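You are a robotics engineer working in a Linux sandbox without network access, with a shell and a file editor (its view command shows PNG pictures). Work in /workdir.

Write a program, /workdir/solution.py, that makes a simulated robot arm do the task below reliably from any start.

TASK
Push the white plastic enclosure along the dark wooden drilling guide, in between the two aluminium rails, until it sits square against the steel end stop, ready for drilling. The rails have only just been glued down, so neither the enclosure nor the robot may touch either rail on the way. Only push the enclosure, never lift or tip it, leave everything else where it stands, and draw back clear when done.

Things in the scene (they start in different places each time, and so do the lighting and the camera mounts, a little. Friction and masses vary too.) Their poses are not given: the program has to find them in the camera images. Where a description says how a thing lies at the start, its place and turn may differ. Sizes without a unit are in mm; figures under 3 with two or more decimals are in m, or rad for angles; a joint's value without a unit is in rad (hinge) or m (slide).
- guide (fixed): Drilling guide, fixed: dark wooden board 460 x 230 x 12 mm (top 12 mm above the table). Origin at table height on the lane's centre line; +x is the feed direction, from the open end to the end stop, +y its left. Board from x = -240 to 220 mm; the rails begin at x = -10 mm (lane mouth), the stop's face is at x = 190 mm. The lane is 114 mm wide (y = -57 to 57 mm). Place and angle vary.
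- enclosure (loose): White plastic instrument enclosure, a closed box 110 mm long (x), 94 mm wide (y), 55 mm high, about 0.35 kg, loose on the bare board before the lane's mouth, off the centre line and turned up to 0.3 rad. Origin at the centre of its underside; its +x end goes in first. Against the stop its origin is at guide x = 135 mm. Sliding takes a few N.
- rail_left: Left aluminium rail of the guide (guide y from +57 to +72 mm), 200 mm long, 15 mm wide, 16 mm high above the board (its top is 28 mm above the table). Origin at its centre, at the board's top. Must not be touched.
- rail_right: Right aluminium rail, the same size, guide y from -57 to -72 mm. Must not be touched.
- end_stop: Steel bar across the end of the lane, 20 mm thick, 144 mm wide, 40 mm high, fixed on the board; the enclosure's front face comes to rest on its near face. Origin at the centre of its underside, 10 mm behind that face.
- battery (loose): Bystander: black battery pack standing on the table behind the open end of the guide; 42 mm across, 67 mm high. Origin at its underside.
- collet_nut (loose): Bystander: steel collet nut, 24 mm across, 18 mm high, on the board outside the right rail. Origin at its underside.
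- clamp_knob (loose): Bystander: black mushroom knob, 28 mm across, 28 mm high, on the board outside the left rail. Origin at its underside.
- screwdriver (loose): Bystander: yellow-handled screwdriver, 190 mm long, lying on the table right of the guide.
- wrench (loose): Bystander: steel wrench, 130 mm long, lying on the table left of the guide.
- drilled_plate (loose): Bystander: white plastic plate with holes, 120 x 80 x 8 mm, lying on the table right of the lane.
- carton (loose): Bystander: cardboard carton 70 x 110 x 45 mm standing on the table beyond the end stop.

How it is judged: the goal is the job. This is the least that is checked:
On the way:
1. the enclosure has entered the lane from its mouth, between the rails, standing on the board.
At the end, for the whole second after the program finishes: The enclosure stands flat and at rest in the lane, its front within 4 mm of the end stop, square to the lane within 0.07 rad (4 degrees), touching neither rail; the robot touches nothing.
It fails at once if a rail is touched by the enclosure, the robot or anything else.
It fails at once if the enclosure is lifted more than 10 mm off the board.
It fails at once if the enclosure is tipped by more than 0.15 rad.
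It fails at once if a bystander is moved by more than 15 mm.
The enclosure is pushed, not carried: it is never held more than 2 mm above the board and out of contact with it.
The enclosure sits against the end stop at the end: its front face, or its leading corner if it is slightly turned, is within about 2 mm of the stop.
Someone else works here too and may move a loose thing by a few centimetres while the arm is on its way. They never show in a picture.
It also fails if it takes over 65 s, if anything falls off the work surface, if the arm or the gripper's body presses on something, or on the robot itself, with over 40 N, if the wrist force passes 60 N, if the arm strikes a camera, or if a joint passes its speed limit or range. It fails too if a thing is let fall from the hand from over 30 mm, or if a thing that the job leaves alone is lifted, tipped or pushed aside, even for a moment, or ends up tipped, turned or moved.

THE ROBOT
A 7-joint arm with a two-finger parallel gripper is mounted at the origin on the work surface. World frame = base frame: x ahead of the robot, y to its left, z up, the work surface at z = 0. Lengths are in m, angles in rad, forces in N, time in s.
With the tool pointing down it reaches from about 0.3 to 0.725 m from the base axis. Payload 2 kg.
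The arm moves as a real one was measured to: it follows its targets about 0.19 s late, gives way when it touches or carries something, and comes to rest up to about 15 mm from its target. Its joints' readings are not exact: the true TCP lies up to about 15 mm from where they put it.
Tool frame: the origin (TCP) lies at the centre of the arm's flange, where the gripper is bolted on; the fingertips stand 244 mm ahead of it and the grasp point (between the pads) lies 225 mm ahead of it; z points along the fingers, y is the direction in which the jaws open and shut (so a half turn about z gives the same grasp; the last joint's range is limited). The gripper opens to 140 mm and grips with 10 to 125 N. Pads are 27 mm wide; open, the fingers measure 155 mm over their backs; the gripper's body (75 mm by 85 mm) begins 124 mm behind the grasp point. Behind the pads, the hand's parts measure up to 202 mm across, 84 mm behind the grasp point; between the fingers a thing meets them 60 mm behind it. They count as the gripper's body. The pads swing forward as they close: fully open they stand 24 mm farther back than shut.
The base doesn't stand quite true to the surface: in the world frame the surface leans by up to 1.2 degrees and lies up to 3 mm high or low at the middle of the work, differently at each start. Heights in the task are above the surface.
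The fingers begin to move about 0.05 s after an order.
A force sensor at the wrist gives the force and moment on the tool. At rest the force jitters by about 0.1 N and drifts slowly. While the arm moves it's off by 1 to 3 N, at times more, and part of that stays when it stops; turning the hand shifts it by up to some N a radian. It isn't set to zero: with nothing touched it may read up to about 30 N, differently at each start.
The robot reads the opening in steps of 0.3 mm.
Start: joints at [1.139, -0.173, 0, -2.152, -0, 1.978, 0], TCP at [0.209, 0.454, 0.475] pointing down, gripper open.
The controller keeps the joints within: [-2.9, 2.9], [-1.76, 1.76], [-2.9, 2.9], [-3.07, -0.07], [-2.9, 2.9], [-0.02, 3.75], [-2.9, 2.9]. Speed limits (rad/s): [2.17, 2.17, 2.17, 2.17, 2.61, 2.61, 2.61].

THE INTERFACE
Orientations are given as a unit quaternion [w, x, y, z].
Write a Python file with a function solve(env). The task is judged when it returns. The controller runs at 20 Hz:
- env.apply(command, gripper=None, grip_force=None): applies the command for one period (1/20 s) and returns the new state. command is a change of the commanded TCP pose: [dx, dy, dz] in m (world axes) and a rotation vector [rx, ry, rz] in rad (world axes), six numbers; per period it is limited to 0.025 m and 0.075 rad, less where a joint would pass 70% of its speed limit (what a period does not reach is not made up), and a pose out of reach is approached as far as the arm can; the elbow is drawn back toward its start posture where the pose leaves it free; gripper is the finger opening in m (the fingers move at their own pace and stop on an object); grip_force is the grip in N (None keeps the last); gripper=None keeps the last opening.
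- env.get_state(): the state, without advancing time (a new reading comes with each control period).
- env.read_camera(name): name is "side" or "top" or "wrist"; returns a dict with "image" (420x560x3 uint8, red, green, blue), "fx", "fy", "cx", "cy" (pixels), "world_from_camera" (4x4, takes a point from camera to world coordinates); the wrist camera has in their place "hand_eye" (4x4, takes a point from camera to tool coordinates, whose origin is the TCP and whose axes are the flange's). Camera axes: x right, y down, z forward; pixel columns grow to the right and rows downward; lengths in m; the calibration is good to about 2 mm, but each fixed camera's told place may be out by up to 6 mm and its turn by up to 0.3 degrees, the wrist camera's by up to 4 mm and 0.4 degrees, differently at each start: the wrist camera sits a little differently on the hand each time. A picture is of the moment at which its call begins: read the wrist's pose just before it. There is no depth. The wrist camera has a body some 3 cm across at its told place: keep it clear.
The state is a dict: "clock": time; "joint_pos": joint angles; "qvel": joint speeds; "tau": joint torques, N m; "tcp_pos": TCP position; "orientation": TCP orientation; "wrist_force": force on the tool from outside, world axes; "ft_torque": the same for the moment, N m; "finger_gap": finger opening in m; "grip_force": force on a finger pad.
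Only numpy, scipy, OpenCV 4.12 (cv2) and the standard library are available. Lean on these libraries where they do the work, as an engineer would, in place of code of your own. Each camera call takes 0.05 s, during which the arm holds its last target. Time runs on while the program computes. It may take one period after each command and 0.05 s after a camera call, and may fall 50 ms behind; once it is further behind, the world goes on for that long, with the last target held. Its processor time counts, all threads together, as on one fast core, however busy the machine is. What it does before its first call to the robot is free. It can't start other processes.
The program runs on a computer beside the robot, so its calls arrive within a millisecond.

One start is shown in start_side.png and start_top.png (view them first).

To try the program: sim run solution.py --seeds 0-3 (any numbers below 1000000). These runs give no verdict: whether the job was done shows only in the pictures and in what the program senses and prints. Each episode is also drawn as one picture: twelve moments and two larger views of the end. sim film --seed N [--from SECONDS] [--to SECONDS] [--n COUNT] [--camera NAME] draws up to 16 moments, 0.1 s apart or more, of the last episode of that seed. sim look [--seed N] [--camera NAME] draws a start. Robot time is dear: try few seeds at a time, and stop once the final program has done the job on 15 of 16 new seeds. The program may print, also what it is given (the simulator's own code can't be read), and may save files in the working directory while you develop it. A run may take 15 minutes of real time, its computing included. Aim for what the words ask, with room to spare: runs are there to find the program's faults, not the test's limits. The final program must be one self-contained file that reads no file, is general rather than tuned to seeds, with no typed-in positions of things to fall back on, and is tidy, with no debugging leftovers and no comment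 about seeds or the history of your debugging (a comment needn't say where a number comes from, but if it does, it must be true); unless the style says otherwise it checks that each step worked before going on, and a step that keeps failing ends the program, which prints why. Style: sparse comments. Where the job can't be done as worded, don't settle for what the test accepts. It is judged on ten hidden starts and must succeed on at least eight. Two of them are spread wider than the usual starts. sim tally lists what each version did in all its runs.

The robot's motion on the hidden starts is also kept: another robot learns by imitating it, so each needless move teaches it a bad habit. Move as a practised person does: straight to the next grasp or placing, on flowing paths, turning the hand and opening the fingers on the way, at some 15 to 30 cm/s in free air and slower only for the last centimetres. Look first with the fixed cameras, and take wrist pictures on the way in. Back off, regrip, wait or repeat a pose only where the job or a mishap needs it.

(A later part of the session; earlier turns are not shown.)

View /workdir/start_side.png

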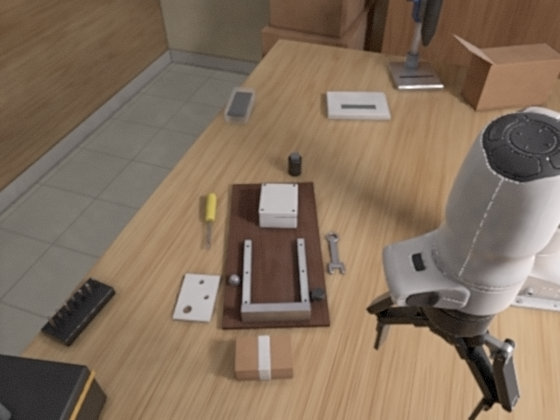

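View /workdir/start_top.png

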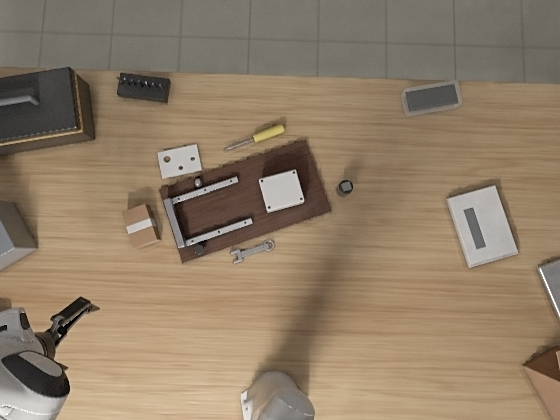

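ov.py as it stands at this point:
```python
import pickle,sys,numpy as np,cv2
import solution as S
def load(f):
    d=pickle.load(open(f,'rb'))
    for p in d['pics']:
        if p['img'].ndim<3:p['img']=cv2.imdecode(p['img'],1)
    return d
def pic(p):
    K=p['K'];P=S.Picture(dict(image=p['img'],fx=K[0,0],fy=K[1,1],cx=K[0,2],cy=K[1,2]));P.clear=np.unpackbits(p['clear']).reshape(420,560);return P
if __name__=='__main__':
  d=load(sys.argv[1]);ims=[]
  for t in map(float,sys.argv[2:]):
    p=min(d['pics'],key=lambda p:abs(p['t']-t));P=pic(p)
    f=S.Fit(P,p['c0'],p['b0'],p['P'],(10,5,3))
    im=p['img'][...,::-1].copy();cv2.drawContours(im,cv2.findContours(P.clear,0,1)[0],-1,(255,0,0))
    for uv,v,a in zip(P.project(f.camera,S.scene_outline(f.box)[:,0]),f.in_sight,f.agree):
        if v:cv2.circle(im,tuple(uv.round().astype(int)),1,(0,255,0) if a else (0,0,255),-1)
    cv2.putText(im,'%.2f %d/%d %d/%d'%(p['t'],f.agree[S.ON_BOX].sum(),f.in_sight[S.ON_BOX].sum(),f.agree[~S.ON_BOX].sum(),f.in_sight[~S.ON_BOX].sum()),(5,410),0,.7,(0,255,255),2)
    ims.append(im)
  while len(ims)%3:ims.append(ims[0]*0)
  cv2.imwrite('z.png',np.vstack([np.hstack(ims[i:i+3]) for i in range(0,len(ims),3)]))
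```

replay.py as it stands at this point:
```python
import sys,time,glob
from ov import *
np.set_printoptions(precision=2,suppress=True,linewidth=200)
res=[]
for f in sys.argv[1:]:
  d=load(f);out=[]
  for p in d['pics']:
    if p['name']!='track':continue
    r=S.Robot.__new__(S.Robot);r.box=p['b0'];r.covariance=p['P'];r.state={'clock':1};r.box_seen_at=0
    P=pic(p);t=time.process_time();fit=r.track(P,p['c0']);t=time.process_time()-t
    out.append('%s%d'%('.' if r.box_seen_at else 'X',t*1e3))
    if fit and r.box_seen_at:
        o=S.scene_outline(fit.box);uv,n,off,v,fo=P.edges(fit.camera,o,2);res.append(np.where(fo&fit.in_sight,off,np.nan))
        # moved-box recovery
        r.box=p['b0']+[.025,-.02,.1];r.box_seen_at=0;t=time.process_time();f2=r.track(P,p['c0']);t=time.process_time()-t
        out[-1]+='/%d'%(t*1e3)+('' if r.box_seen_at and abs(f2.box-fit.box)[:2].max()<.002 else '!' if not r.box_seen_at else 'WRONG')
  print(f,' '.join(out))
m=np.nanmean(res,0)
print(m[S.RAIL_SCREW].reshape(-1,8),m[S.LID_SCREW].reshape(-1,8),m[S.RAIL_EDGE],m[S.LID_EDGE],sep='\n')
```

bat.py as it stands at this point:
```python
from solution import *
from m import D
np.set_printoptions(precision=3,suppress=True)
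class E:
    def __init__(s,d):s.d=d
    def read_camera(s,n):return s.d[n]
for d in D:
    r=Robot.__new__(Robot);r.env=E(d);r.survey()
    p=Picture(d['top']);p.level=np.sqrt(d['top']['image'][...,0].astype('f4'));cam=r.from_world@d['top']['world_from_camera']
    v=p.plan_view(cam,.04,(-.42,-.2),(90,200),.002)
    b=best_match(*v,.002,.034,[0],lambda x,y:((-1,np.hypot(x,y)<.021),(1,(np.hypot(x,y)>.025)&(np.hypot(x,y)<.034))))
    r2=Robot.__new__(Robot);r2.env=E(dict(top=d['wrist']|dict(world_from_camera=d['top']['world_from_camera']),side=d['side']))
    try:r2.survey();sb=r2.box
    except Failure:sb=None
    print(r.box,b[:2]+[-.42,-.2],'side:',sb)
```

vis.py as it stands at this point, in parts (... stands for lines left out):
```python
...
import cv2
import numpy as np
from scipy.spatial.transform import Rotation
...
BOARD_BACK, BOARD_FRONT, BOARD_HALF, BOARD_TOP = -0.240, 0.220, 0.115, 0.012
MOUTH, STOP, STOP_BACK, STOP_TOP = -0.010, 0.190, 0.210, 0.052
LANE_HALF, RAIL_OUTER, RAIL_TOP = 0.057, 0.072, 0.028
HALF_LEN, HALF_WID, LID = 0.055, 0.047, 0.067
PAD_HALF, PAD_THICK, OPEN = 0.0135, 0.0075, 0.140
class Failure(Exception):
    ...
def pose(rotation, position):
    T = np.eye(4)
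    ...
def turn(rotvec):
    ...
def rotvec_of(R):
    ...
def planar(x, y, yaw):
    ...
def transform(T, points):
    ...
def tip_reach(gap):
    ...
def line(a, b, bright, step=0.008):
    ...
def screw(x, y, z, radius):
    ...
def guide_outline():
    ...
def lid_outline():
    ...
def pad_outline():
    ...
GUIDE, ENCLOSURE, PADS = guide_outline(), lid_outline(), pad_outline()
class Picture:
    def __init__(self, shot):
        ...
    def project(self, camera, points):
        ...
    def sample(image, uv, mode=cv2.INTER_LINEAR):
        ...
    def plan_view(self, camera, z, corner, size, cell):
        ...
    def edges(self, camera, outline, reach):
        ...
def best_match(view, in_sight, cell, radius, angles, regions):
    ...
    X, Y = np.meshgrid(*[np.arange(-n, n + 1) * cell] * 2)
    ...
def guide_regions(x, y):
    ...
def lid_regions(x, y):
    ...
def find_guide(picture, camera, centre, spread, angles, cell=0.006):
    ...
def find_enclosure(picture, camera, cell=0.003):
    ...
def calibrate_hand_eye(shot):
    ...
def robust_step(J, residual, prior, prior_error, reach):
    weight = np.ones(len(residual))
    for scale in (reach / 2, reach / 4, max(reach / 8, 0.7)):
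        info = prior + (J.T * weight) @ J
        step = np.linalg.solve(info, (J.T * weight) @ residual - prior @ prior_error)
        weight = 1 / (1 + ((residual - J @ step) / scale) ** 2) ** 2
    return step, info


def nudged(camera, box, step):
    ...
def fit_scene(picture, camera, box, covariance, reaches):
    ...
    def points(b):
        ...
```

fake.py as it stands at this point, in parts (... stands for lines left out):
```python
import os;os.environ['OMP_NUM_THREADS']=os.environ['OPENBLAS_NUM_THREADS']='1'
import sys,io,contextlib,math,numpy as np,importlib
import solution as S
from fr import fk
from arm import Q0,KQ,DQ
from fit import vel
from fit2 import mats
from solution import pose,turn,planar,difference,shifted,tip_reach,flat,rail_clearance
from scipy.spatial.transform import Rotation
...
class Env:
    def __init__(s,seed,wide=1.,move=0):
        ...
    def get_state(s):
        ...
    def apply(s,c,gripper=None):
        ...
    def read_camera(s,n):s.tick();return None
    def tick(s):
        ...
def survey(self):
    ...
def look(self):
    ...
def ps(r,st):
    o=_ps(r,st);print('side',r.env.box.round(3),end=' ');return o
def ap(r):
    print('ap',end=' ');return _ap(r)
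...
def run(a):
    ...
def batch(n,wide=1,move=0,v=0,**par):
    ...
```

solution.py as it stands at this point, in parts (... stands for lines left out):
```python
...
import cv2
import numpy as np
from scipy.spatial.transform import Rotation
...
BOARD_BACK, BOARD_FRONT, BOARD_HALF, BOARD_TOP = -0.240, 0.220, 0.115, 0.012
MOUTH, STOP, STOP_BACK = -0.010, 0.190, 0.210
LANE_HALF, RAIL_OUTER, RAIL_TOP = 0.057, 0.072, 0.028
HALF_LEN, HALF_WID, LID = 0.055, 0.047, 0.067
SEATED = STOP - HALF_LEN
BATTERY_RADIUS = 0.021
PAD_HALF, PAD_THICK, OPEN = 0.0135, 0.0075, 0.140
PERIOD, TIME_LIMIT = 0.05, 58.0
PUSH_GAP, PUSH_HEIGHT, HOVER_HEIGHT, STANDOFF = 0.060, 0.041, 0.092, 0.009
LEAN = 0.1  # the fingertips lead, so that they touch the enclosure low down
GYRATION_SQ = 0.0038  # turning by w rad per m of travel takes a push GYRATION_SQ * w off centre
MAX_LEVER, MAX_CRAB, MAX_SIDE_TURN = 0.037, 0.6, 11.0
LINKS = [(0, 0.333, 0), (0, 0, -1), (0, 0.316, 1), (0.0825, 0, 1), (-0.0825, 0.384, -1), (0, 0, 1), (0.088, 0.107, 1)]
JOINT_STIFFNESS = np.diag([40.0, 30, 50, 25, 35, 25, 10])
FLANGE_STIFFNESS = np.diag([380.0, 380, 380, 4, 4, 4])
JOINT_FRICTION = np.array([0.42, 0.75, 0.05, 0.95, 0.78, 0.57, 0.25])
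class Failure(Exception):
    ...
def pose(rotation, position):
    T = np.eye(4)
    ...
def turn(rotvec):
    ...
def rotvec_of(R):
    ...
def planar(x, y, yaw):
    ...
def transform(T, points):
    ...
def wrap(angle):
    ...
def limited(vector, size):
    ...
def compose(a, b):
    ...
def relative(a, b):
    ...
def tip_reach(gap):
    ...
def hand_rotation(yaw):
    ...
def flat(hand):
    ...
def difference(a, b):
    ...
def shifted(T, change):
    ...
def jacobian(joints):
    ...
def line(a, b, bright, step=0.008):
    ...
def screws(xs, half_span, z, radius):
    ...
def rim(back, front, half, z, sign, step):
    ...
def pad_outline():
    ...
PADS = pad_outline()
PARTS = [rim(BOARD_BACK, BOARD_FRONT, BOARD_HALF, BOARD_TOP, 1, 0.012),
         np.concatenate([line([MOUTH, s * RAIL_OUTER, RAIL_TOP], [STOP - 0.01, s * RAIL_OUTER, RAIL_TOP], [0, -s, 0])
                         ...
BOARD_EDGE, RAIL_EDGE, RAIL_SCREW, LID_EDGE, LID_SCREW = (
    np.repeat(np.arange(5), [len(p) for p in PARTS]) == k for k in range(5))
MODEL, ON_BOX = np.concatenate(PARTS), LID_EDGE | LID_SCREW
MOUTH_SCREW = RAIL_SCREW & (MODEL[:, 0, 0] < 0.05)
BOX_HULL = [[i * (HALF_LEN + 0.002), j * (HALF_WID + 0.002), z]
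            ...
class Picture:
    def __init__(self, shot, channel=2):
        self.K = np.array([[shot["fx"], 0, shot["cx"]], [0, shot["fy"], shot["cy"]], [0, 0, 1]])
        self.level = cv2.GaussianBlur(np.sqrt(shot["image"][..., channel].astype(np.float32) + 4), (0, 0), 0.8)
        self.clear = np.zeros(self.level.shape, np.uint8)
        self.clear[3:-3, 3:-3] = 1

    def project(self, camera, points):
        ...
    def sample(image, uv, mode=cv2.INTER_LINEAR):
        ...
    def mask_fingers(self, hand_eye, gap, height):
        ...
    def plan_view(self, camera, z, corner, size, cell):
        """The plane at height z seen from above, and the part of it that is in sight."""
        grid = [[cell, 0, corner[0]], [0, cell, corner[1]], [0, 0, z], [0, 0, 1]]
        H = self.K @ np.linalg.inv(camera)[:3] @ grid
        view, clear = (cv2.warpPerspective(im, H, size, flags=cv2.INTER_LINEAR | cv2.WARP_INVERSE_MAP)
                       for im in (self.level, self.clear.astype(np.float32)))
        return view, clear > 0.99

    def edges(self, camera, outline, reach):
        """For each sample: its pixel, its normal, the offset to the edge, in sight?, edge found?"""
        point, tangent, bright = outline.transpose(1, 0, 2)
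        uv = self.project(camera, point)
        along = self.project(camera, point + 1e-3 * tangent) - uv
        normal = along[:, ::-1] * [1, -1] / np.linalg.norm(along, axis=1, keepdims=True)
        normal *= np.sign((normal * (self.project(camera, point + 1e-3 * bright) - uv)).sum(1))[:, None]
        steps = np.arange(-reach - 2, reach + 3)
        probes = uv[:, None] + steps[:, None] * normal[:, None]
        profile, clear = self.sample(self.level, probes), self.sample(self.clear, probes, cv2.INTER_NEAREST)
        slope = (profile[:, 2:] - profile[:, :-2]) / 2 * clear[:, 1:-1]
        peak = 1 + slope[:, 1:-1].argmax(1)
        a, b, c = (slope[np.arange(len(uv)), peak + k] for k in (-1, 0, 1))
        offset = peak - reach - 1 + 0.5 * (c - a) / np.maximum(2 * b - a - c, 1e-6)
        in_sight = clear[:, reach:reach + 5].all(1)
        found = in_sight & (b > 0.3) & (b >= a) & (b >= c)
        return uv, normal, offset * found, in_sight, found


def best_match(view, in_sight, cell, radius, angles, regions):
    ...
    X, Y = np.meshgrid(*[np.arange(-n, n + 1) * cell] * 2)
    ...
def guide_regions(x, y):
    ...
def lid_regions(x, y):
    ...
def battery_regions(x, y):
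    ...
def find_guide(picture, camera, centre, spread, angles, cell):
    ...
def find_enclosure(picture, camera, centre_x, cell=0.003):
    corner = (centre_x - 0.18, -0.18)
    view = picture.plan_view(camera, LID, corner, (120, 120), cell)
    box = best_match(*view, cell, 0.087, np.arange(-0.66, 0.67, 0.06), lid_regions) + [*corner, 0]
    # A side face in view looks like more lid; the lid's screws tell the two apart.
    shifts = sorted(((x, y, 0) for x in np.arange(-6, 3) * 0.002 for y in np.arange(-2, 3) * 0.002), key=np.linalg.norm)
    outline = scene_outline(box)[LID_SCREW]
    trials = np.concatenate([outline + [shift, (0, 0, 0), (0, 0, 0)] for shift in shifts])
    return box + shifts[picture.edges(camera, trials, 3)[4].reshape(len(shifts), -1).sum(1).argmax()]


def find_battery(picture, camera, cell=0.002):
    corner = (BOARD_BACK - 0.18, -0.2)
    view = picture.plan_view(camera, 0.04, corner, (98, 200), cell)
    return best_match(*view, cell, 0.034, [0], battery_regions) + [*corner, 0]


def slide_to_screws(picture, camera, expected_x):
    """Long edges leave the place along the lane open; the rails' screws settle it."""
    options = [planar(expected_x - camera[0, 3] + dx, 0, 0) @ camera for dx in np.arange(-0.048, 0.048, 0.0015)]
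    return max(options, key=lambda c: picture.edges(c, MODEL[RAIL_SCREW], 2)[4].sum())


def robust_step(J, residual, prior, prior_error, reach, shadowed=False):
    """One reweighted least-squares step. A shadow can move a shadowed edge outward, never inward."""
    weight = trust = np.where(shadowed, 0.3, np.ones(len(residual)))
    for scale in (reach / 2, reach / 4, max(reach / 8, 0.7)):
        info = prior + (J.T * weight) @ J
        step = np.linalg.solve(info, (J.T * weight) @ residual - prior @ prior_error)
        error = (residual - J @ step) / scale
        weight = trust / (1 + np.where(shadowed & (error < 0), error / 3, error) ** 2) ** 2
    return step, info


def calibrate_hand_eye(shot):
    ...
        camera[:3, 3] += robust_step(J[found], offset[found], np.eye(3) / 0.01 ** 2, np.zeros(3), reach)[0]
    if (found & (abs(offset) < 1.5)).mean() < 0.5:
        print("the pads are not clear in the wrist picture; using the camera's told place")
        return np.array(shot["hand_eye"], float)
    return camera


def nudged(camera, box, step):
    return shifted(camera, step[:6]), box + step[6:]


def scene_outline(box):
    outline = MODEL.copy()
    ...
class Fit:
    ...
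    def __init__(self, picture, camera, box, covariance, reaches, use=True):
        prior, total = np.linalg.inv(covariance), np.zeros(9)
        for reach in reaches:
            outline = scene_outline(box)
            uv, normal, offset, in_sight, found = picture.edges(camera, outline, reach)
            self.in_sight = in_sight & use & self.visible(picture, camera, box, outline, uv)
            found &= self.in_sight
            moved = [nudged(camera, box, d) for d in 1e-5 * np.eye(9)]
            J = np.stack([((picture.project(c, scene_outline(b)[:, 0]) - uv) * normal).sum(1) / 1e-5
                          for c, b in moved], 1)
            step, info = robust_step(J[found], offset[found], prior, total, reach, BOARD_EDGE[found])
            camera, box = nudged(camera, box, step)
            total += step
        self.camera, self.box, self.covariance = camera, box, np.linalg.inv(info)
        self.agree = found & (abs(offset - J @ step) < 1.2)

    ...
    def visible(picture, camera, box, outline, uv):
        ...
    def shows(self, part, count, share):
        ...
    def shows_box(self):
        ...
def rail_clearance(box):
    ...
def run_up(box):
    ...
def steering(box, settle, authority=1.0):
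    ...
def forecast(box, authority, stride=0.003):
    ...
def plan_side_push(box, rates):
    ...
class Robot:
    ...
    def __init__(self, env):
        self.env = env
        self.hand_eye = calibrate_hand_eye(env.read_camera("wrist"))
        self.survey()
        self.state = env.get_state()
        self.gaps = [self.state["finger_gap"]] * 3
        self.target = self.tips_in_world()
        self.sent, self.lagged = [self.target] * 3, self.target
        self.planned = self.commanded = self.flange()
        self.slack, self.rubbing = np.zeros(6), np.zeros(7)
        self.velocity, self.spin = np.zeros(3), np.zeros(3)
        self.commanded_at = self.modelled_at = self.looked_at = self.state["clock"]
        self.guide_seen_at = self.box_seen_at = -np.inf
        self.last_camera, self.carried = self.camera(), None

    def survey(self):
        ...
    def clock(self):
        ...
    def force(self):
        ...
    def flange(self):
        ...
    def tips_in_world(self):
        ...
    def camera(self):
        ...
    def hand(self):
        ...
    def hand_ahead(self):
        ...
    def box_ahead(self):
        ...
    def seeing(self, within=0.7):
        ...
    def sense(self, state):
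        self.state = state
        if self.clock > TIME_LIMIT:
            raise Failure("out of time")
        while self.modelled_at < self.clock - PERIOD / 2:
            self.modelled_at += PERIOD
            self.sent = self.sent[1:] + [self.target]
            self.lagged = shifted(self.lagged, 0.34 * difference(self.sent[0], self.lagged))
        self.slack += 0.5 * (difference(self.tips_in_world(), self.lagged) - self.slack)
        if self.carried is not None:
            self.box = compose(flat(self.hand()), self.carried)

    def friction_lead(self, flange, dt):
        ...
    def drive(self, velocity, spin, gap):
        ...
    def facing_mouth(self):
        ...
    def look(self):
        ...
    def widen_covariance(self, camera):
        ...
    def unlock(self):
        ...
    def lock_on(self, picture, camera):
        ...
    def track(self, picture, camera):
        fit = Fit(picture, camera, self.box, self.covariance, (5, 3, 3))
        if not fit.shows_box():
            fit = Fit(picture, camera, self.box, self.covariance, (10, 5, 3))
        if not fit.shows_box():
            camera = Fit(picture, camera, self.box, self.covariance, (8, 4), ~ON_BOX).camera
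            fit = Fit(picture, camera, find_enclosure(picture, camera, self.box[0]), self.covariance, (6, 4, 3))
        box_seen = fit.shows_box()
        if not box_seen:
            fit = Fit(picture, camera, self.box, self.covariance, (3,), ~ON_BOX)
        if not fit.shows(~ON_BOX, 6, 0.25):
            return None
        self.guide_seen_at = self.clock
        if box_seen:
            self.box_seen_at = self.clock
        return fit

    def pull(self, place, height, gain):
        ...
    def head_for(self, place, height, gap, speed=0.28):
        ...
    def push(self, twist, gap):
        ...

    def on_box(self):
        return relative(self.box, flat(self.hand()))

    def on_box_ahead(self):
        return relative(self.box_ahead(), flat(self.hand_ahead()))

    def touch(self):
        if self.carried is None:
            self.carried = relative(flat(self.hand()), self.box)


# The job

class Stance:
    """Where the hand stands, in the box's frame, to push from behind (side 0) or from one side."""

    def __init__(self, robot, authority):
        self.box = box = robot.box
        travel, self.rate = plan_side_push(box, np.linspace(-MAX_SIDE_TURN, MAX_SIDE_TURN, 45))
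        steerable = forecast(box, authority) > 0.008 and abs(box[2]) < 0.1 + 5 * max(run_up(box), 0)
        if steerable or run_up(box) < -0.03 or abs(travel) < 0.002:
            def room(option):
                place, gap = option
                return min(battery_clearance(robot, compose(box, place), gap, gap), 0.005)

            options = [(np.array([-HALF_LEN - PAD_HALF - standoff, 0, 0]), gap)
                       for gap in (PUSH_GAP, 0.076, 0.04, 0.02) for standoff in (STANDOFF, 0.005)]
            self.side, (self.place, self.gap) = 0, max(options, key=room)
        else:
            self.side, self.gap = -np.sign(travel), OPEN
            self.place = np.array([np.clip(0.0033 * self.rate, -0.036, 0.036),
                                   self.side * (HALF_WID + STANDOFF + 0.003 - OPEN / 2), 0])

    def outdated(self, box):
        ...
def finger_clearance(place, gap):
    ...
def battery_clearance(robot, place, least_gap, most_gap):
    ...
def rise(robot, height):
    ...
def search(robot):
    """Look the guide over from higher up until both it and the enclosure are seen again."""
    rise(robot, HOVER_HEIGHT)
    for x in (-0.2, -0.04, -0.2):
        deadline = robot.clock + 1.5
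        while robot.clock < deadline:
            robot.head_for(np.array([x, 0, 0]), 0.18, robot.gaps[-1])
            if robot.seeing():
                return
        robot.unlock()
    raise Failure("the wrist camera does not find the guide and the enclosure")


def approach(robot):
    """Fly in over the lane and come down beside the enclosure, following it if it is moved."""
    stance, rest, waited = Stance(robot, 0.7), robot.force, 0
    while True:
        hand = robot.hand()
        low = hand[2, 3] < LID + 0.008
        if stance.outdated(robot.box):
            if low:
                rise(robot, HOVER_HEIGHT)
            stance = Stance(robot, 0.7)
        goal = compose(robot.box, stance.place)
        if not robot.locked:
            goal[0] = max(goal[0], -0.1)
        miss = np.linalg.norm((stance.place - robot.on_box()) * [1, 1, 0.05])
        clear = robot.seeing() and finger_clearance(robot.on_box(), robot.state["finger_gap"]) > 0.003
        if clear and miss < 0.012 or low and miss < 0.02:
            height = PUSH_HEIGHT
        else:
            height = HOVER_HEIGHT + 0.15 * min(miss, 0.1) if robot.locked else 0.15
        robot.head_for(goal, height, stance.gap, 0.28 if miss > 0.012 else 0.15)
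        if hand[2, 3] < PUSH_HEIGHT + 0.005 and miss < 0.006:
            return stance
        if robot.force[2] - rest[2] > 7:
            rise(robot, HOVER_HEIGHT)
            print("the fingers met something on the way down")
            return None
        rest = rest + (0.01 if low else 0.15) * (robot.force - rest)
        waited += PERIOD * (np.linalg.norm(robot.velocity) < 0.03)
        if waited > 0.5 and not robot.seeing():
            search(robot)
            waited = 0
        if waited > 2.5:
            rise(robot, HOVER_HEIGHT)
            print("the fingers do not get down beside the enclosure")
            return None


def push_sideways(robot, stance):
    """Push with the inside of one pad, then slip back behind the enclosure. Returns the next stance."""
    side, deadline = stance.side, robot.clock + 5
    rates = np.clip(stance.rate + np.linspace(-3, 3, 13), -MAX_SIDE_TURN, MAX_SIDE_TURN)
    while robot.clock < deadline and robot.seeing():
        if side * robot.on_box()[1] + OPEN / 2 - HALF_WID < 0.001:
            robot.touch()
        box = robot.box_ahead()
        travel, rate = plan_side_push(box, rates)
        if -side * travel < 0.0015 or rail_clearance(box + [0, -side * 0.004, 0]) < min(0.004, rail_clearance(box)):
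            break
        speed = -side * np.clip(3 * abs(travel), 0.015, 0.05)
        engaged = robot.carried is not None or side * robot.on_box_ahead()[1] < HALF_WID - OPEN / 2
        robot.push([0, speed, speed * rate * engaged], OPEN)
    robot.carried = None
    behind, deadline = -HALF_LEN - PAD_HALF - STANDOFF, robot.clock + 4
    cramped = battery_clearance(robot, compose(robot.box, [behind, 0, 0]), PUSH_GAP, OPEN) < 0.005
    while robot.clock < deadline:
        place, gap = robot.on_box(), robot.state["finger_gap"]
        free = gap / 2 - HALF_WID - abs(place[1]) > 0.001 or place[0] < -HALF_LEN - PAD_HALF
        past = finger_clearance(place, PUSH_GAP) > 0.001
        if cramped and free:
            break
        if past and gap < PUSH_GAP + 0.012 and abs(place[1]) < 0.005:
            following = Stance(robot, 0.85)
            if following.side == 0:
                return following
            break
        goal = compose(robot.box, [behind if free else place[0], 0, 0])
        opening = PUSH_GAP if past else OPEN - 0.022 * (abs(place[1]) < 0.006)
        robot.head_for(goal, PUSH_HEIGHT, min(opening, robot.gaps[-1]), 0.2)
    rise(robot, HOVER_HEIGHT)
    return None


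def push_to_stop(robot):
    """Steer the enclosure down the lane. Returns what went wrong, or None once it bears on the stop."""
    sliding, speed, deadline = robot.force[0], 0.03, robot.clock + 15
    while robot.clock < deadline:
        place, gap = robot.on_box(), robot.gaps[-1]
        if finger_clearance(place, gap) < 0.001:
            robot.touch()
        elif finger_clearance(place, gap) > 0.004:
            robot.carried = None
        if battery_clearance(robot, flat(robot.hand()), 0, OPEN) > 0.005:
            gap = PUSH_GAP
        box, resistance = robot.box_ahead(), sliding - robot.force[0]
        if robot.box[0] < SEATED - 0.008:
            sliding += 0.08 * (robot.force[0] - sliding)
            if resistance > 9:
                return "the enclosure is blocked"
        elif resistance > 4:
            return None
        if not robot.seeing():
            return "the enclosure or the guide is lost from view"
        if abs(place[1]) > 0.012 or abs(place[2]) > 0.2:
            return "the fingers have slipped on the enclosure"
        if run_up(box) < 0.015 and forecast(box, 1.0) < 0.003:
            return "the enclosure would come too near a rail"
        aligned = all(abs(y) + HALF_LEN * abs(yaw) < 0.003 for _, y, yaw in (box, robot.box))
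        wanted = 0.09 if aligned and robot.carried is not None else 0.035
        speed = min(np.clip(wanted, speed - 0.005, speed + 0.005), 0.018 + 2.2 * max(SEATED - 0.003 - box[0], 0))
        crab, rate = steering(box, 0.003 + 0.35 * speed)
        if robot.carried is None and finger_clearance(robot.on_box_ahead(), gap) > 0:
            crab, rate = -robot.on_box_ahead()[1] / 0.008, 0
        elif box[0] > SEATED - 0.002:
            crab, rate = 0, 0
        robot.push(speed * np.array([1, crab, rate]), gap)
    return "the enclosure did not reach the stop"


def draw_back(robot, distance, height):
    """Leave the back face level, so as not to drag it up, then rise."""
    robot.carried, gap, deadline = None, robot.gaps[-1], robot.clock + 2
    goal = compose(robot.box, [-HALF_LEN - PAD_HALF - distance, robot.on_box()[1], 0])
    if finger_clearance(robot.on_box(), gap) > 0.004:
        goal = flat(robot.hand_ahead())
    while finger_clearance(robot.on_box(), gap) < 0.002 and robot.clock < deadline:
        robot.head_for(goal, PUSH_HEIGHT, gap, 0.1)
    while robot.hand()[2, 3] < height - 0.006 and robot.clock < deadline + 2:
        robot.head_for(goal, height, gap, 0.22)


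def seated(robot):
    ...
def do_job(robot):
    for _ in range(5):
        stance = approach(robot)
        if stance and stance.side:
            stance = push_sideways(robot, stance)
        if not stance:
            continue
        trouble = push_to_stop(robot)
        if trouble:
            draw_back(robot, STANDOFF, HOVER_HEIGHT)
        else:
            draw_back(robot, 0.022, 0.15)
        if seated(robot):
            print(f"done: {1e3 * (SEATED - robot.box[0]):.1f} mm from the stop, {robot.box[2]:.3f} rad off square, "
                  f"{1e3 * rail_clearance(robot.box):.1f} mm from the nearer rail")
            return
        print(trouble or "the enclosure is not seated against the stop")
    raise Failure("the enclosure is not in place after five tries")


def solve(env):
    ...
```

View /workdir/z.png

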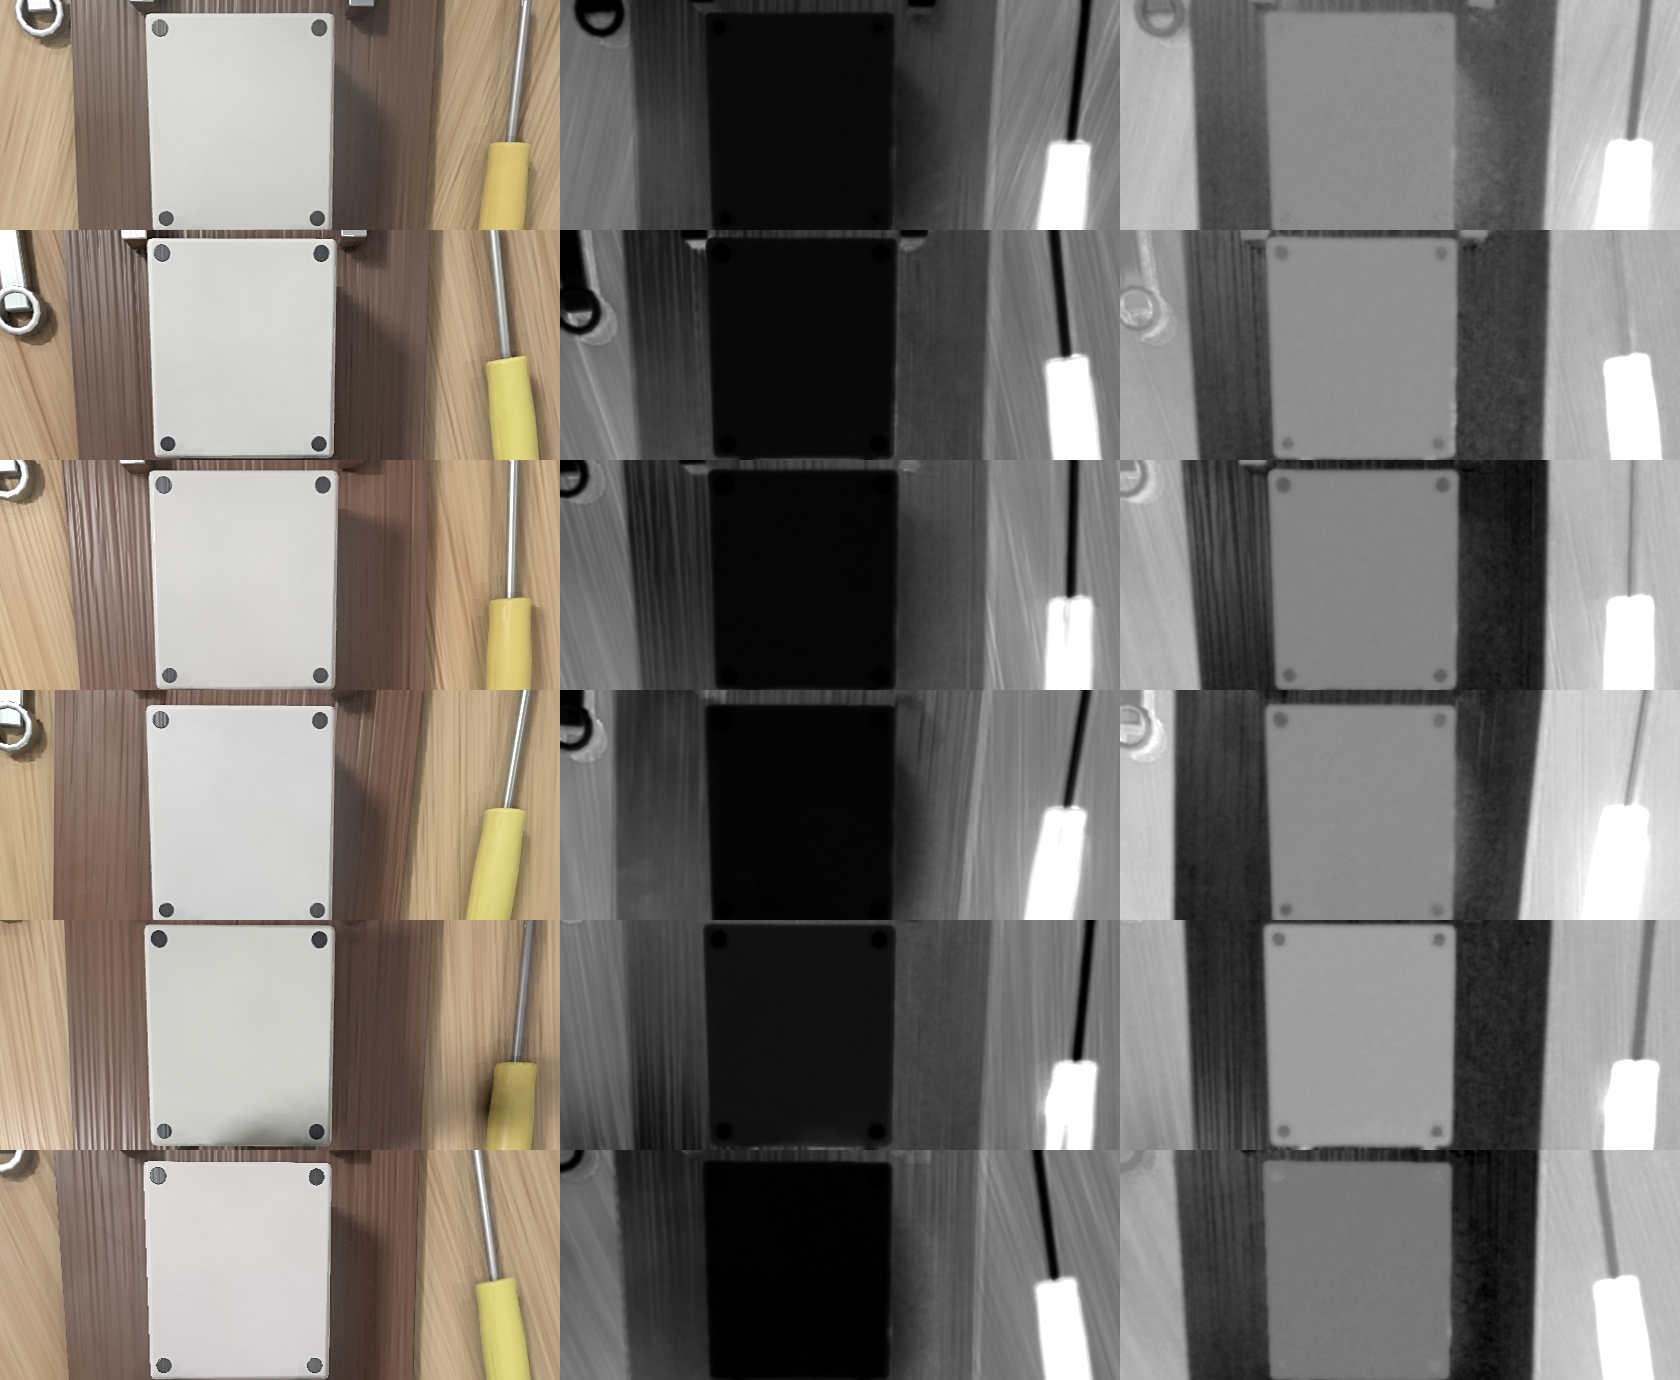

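```bash
cd /workdir; python3 - <<'E'
s=open('solution.py').read()
def rep(a,b):
    global s
    assert s.count(a)==1,(s.count(a),a)
    s=s.replace(a,b)
rep('''        self.level = cv2.GaussianBlur(np.sqrt(shot["image"][..., channel].astype(np.float32) + 4), (0, 0), 0.8)
''','''        image = shot["image"].astype(np.float32) + 4
        self.level = cv2.GaussianBlur(np.sqrt(image[..., channel]), (0, 0), 0.8)
        # This hue tells the reddish board from the yellowish table, and shadows don't change it.
        self.hue = cv2.GaussianBlur(20 * np.log(image[..., 1] ** 2 / (image[..., 0] * image[..., 2])), (0, 0), 1.0)
''')
rep("def edges(self, camera, outline, reach):","def edges(self, camera, outline, reach, by_hue=False):")
rep('''        profile, clear = self.sample(self.level, probes), self.sample(self.clear, probes, cv2.INTER_NEAREST)
''','''        profile = np.where(by_hue, self.sample(self.hue, probes).T, self.sample(self.level, probes).T).T
        clear = self.sample(self.clear, probes, cv2.INTER_NEAREST)
''')
rep("picture.edges(camera, outline, reach)\n            self","picture.edges(camera, outline, reach, BOARD_EDGE)\n            self")
rep('''reach, shadowed=False):
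    """One reweighted least-squares step. A shadow can move a shadowed edge outward, never inward."""
    weight = trust = np.where(shadowed, 0.3, np.ones(len(residual)))''','''reach):
    weight = np.ones(len(residual))''')
rep('''        error = (residual - J @ step) / scale
        weight = trust / (1 + np.where(shadowed & (error < 0), error / 3, error) ** 2) ** 2''','''        weight = 1 / (1 + ((residual - J @ step) / scale) ** 2) ** 2''')
rep(", reach, BOARD_EDGE[found])",", reach)")
a=s.index("    # A side face in view");b=s.index("def find_battery")
s=s[:a]+'''    return snap_to_screws(picture, camera, box, 0.012, 0.004)


def snap_to_screws(picture, camera, box, along, across):
    """A side face or a rail looks like more lid; the lid's screws tell them apart."""
    shifts = sorted(((x, y, 0) for x in np.arange(-along, along + 0.001, 0.002)
                     for y in np.arange(-across, across + 0.001, 0.002)), key=np.linalg.norm)
    outline = scene_outline(box)[LID_SCREW]
    trials = np.concatenate([outline + [shift, (0, 0, 0), (0, 0, 0)] for shift in shifts])
    return box + shifts[picture.edges(camera, trials, 3)[4].reshape(len(shifts), -1).sum(1).argmax()]


'''+s[b:]
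a=s.index("        fit = Fit(picture, camera, self.box, self.covariance, (5, 3, 3))");b=s.index("        box_seen = fit.shows_box()")
s=s[:a]+'''        fit = max((Fit(picture, camera, self.box, self.covariance, reaches) for reaches in ((4, 3, 3), (12, 6, 3))),
                  key=lambda f: f.agree.sum())
        if not fit.shows_box():
            camera = Fit(picture, camera, self.box, self.covariance, (10, 4), ~ON_BOX).camera
            if run_up(self.box) > -0.02:
                guess = find_enclosure(picture, camera, self.box[0])
            else:
                guess = snap_to_screws(picture, camera, self.box, 0.04, 0.004)
            fit = Fit(picture, camera, guess, self.covariance, (6, 4, 3))
'''+s[b:]
rep('''            self.box = compose(flat(self.hand()), self.carried)
''','''            pushed = compose(flat(self.hand()), self.carried)
            if relative(self.box, pushed)[:2] @ self.push_direction >= 0:
                self.box = pushed
''')
rep('''    def touch(self):
        if self.carried is None:
            self.carried = relative(flat(self.hand()), self.box)''','''    def touch(self, direction):
        """From here on the box is expected to go along with the hand, in this direction of its own."""
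        if self.carried is None:
            self.carried, self.push_direction = relative(flat(self.hand()), self.box), direction''')
rep("self.last_camera, self.carried = self.camera(), None","self.last_camera, self.carried, self.push_direction = self.camera(), None, None")
rep("< 0.001:\n            robot.touch()\n        box = robot","< 0.001:\n            robot.touch((0, -side))\n        box = robot")
rep("            robot.touch()\n","            robot.touch((1, 0))\n")
rep("    robot.carried = None\n    behind","    behind")
rep('''        free = gap / 2 - HALF_WID - abs(place[1]) > 0.001 or place[0] < -HALF_LEN - PAD_HALF
''','''        free = gap / 2 - HALF_WID - abs(place[1]) > 0.002 or place[0] < -HALF_LEN - PAD_HALF
        if free:
            robot.carried = None
''')
rep('''    rise(robot, HOVER_HEIGHT)
    return None


def push_to''','''    robot.carried = None
    rise(robot, HOVER_HEIGHT)
    return None


def push_to''')
a=s.index("    robot.carried, gap, deadline");b=s.index("    while robot.hand()[2, 3] < height - 0.006")
s=s[:a]+'''    gap, deadline, goal = robot.gaps[-1], robot.clock + 2, flat(robot.hand_ahead())
    while finger_clearance(robot.on_box(), gap) < 0.002 and robot.clock < deadline:
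        goal = compose(robot.box, [-HALF_LEN - PAD_HALF - distance, robot.on_box()[1], 0])
        robot.head_for(goal, PUSH_HEIGHT, gap, 0.1)
    robot.carried = None
'''+s[b:]
rep('''        speed = -side * np.clip(3 * abs(travel), 0.015, 0.05)
''','''        near_rails = run_up(box) < HALF_WID * abs(box[2]) + 0.005
        speed = -side * np.clip(3 * abs(travel), 0.015, 0.015 if near_rails else 0.05 / (1 + 0.05 * abs(rate)))
''')
rep("def __init__(self, robot, authority):","def __init__(self, robot, nudged):")
rep('''        steerable = forecast(box, authority) > 0.008 and abs(box[2]) < 0.1 + 5 * max(run_up(box), 0)
''','''        if nudged:
            steerable = forecast(box, 0.8) > 0.006
        else:
            steerable = forecast(box, 0.7) > 0.008 and abs(box[2]) < 0.1 + 5 * max(run_up(box), 0)
''')
s=s.replace("Stance(robot, 0.7)","Stance(robot, nudged)").replace("Stance(robot, 0.85)","Stance(robot, True)").replace("def approach(robot):","def approach(robot, nudged):")
rep('''    for _ in range(5):
        stance = approach(robot)
        if stance and stance.side:
            stance = push_sideways(robot, stance)''','''    nudged = False
    for _ in range(5):
        stance = approach(robot, nudged)
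        if stance and stance.side:
            stance, nudged = push_sideways(robot, stance), True''')
s=s.replace("def nudged(camera, box, step)","def stepped(camera, box, step)").replace("nudged(camera, box,","stepped(camera, box,")
open('solution.py','w').write(s)
f=open('fake.py').read()
f=f.replace("def ap(r):","def ap(r,n):").replace("_ap(r)","_ap(r,n)")
open('fake.py','w').write(f)
E
cat > replay.py <<'E'
import sys,time,glob
from ov import *
np.set_printoptions(precision=2,suppress=True,linewidth=200)
res=[]
for f in sys.argv[1:]:
  d=load(f);out=[];r=S.Robot.__new__(S.Robot);r.unlock();r.state={'clock':1};post=None;tm=0
  for p in d['pics']:
    cam=p['c0'] if post is None else post@np.linalg.inv(old)@p['c0']
    r.last_camera=cam if post is None else post;r.widen_covariance(cam);r.box=p['b0'];r.box_seen_at=0
    t=time.process_time();P=pic(p);fit=r.track(P,cam) if r.locked else r.lock_on(P,cam);tm=max(tm,time.process_time()-t)
    old=p['fit']['camera'] if p['fit'] else p['c0'];post=fit.camera if fit else cam
    if fit:
        r.covariance=fit.covariance
        out.append('%s%.1f(%d%%,%.1f)'%('' if r.box_seen_at else 'X',(fit.box[1]-(p['fit']['box'][1] if p['fit'] else np.nan))*1e3,100*fit.agree[~S.ON_BOX].sum()/fit.in_sight[~S.ON_BOX].sum(),1e3*((post@np.linalg.inv(cam))@[*fit.box[:2],.04,1]-[*fit.box[:2],.04,1])[1]))
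        o=S.scene_outline(fit.box);uv,n,off,v,fo=P.edges(fit.camera,o,3,S.BOARD_EDGE);res.append(np.where(fo&fit.in_sight,off,np.nan))
    else:out.append('--')
  print(f,round(tm,3),' '.join(out),'\n')
print(np.nanmean(res,0)[S.BOARD_EDGE])
E
python3 replay.py r/*.pkl 2>/dev/null; python3 bat.py;python3 -c "
from fake import *
batch(128,1.3,.04,1)"
```

```text
r/2022389.pkl 0.026 X0.0(94%,4.1) 0.1(91%,-0.8) 0.1(90%,-0.2) 0.2(94%,-0.4) 0.1(95%,-0.4) 0.0(100%,-0.1) -0.0(96%,-0.1) -0.3(100%,0.0) -0.2(100%,0.0) -0.2(96%,0.1) -0.3(93%,0.0) -0.3(100%,0.0) -0.3(100%,0.0) -0.2(100%,0.2) -0.2(96%,0.1) -0.3(96%,0.0) -0.1(96%,0.2) -0.2(92%,0.1) -0.3(100%,-0.0) -0.3(95%,0.1) -0.2(92%,0.0) -0.2(92%,0.1) -0.2(93%,0.2) -0.1(91%,0.2) -0.1(94%,0.1) -0.1(94%,0.2) -0.0(93%,0.2) 0.0(91%,0.2) 0.0(89%,0.2) 0.0(88%,0.2) 0.0(86%,0.2) 0.1(89%,0.2) 0.1(88%,0.2) 0.1(92%,0.1) 0.1(93%,0.0) 0.1(94%,0.0) 0.1(93%,0.0) 0.1(94%,0.0) 0.1(91%,0.0) 0.1(93%,-0.0) 0.1(91%,-0.0) 0.1(89%,-0.1) 0.0(89%,0.0) 0.1(89%,0.2) 0.1(75%,0.1) 0.1(74%,0.2) 

r/2022741.pkl 0.025 -- X0.0(95%,8.6) X34.2(91%,-0.6) 1.7(89%,-0.3) 1.9(86%,-0.5) 1.8(85%,-0.3) 1.3(86%,-0.1) 1.0(88%,-0.2) 0.7(90%,-0.2) 0.6(95%,-0.2) 0.5(100%,-0.2) 0.3(100%,-0.1) 0.4(97%,0.0) 0.3(92%,-0.1) 0.3(88%,-0.0) 0.3(88%,0.1) 0.3(85%,0.2) 0.3(90%,0.0) 0.2(93%,-0.0) -0.3(77%,-0.4) -0.4(86%,-0.4) -0.4(90%,0.1) -0.4(94%,0.0) -0.4(93%,-0.1) -0.5(90%,-0.1) -0.4(93%,0.0) -0.5(86%,0.0) -0.5(85%,0.1) -0.5(85%,0.1) -0.4(85%,0.2) -0.5(88%,0.1) -0.6(76%,0.0) -0.6(83%,0.0) -0.7(78%,0.1) -0.2(78%,0.2) -0.1(91%,0.2) -0.0(88%,0.1) 0.1(90%,0.1) 0.1(89%,0.1) 0.1(90%,0.1) 0.1(92%,0.1) 0.1(96%,0.1) 0.1(92%,0.0) 0.2(95%,0.0) 0.2(96%,0.1) 0.2(96%,0.0) 0.2(97%,0.0) 0.2(96%,0.0) 0.2(97%,0.0) 0.2(97%,0.0) 0.2(97%,-0.1) 0.2(97%,0.0) 0.2(96%,0.0) 0.2(96%,0.5) 0.2(84%,0.8) 0.2(83%,0.7) 

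r/2023176.pkl 0.025 X0.0(98%,5.7) X0.0(98%,-0.4) 0.4(98%,-0.5) 0.3(100%,-0.7) -3.7(100%,-0.6) -3.8(100%,-0.2) -4.0(100%,-0.1) -4.1(100%,-0.0) -4.1(100%,-0.3) -3.9(100%,-0.2) -3.9(100%,-0.2) -4.0(100%,-0.1) -4.0(100%,-0.0) -4.0(100%,0.1) -4.1(100%,0.1) -4.0(100%,0.1) -4.2(100%,0.0) -4.4(100%,0.0) -4.4(100%,-0.0) -4.4(100%,0.0) -4.3(100%,0.0) -4.5(100%,-0.0) -4.6(100%,-0.1) -4.8(100%,-0.0) -4.8(100%,-0.0) -4.8(100%,0.0) -5.0(100%,0.1) -5.1(100%,0.1) nan(100%,0.1) nan(100%,0.1) nan(96%,0.1) -4.7(96%,0.0) -4.1(97%,0.1) -4.0(96%,-0.1) -3.9(96%,-0.1) -3.9(95%,0.3) -3.9(96%,0.4) 0.1(97%,0.4) 0.1(97%,0.1) 0.1(97%,0.1) 0.1(97%,-0.1) 0.1(97%,-0.3) 0.1(96%,-0.5) 0.1(96%,-0.2) 0.1(96%,-0.0) 0.1(96%,0.1) 0.1(97%,0.0) 0.1(97%,-0.0) 0.1(97%,0.0) 0.1(97%,-0.0) 0.1(97%,0.0) 0.1(97%,0.0) 0.1(97%,0.0) 0.1(97%,0.0) 0.1(97%,-0.0) 0.1(97%,0.0) 0.1(97%,0.0) 0.1(97%,-0.0) 0.1(97%,-0.0) 0.1(97%,-0.1) 0.1(97%,0.3) 0.1(97%,0.9) 0.1(84%,1.0) 

r/2025211.pkl 0.022 X0.0(98%,10.9) -0.1(100%,-0.7) 0.0(100%,-0.2) -0.1(98%,-0.4) -0.1(100%,-0.5) -0.3(100%,-0.7) -0.5(100%,-0.4) -0.6(100%,-0.2) -0.8(100%,-0.1) -0.8(100%,-0.1) -0.9(100%,-0.2) -0.8(100%,-0.2) -1.0(96%,-0.2) -0.9(100%,-0.0) -0.9(100%,0.0) -0.9(100%,0.0) -1.0(96%,-0.1) -0.9(100%,0.1) -0.9(100%,0.1) -1.2(100%,-0.0) -1.2(100%,0.0) -1.1(100%,0.1) -0.9(100%,0.2) -0.8(100%,0.2) -0.6(100%,0.2) -0.5(100%,0.2) -0.5(100%,0.1) -0.3(94%,0.2) -0.2(96%,0.2) -0.1(98%,0.2) -0.0(100%,0.2) -0.0(94%,0.2) -0.0(95%,0.1) 0.0(95%,0.1) 0.1(95%,0.1) 0.1(95%,0.1) 0.1(97%,0.1) 0.1(97%,0.0) 0.1(96%,0.0) 0.1(94%,-0.0) 0.1(96%,-0.0) 0.1(94%,-0.0) 0.1(97%,0.0) 0.1(95%,0.5) 0.1(83%,0.8) 0.1(86%,0.8) 

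r/2025443.pkl 0.021 -- X0.0(98%,12.7) 0.1(100%,-0.5) 0.1(100%,-0.3) -0.2(100%,-0.8) -0.7(94%,-0.5) -1.0(91%,-0.2) -1.3(90%,-0.2) -1.2(93%,-0.0) -1.4(93%,-0.2) -1.5(90%,-0.1) -1.5(90%,-0.1) -1.4(89%,-0.1) -1.5(89%,-0.1) -1.6(89%,0.0) -1.6(93%,0.0) -1.5(89%,0.1) -1.5(92%,0.1) -1.4(96%,0.0) -1.4(92%,0.1) -1.3(88%,0.1) -1.3(100%,0.1) -1.3(100%,0.0) -1.0(96%,0.2) -0.6(95%,0.3) -0.5(95%,0.1) -0.3(96%,0.2) -0.2(94%,0.1) -0.2(98%,0.1) -0.1(94%,0.1) -0.1(97%,0.1) -0.1(97%,0.1) -0.0(96%,0.1) -0.0(96%,0.1) 0.0(96%,0.1) 0.0(94%,0.0) 0.0(95%,0.0) 0.0(94%,0.0) 0.0(96%,0.0) 0.0(97%,-0.0) 0.0(94%,0.0) 0.0(96%,-0.0) 0.0(96%,-0.0) 0.0(94%,-0.0) 0.0(96%,0.2) 0.0(96%,0.5) -0.0(83%,0.7) 

r/2025594.pkl 0.023 -- -- X0.0(92%,10.4) 4.9(73%,1.0) X0.4(70%,-0.5) 4.6(73%,-1.4) 3.5(88%,-1.3) 3.0(87%,0.0) 2.6(79%,-0.3) 2.5(90%,-0.4) 2.3(100%,-0.0) 2.0(97%,-0.2) 1.9(95%,-0.3) 1.8(91%,-0.2) 1.9(86%,-0.0) 1.8(93%,0.3) 1.7(91%,0.3) 1.6(91%,0.8) 1.5(93%,0.1) X0.0(100%,-0.5) 1.2(100%,-0.5) -1.0(100%,-0.6) -2.8(100%,-0.1) -3.2(100%,0.1) -3.2(100%,0.2) -3.6(100%,-0.1) -3.8(100%,0.2) -4.0(100%,0.1) -4.3(96%,0.1) -4.4(96%,-0.0) -4.5(100%,0.0) -4.6(92%,0.1) -4.3(94%,0.3) -4.3(90%,0.2) nan(87%,0.4) nan(91%,0.2) nan(88%,0.1) nan(93%,0.1) -2.2(97%,-0.1) -2.0(97%,0.1) 0.1(98%,0.1) 0.2(93%,-0.2) 0.1(95%,0.4) 0.1(95%,0.2) 0.1(97%,0.0) 0.1(97%,0.2) 0.1(97%,0.1) 0.1(97%,0.1) 0.1(96%,-0.6) 0.1(97%,-0.3) 0.1(97%,0.2) 0.1(97%,-0.1) 0.1(97%,-0.2) 0.1(97%,0.1) 0.1(97%,0.0) 0.1(97%,0.1) 0.1(95%,0.1) 0.1(95%,0.2) 0.1(97%,0.1) 0.1(97%,0.0) 0.1(97%,0.0) 0.1(97%,0.0) 0.1(97%,0.0) 0.2(96%,-0.0) 0.2(96%,-0.0) 0.1(97%,-0.1) 0.1(96%,-0.0) 0.1(96%,0.5) 0.1(83%,1.0) 0.1(85%,0.4) 

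[-0.09 -0.08 -0.31 -0.3  -0.26 -0.36 -0.27 -0.27 -0.39 -0.37 -0.37 -0.43 -0.5  -0.43 -0.27 -0.22 -0.28 -0.2  -0.08 -0.15 -0.13 -0.15 -0.16  0.08 -0.16 -0.31 -0.12  0.24 -0.51 -0.34 -0.23 -0.29 -0.07
 -0.21 -0.31 -0.34 -0.46  0.11 -0.08 -0.08 -0.25 -0.34 -0.42 -0.38 -0.45 -0.36 -0.44 -0.38 -0.34 -0.31 -0.22 -0.21 -0.18 -0.21 -0.2  -0.19 -0.2  -0.22 -0.36 -0.56 -0.26 -0.18 -0.14 -0.18 -0.37 -0.31
 -0.26 -0.08 -0.18 -0.16 -0.13 -0.16 -0.26 -0.27 -0.99 -1.06 -0.62   nan   nan   nan   nan   nan   nan   nan   nan   nan   nan   nan   nan   nan -0.07 -0.22 -0.2   0.18 -0.13 -0.14 -0.46 -0.25 -0.02
 -0.1  -0.04 -0.03 -0.08 -0.01  0.1   0.16 -0.   -0.22  0.15 -0.28]
[-0.122  0.029  0.135] [-0.3   0.06] side: None
[-0.131 -0.006 -0.048] [-0.302 -0.068] side: None
[-0.127  0.017 -0.263] [-0.308  0.022] side: None
[-0.135 -0.003 -0.206] [-0.284 -0.048] side: None
[-0.124 -0.009 -0.193] [-0.292  0.004] side: None
[-0.137 -0.008 -0.277] [-0.312  0.07 ] side: None
[-0.117  0.009 -0.1  ] [-0.296 -0.056] side: None
[-0.132  0.028  0.191] [-0.294 -0.004] side: None
[-0.12  -0.008 -0.081] [-0.298  0.   ] side: None
[-0.122  0.029  0.254] [-0.314 -0.01 ] side: None
[-0.127 -0.027  0.206] [-0.302  0.062] side: None
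[-0.134  0.032 -0.225] [-0.29   0.018] side: None
{} 1.3 0.04 clr min/10%/med -4.9 7.7 8.6 t 13.7 z 34.7 hit 0 done 128 retry 0 side 85
6 [-0.079 -0.037  0.373] -4.9 15.7 0 ap side [-0.086  0.005 -0.107] done: -0.4 mm from the stop, -0.001 rad off square, 9.7 mm from the nearer rail |
```

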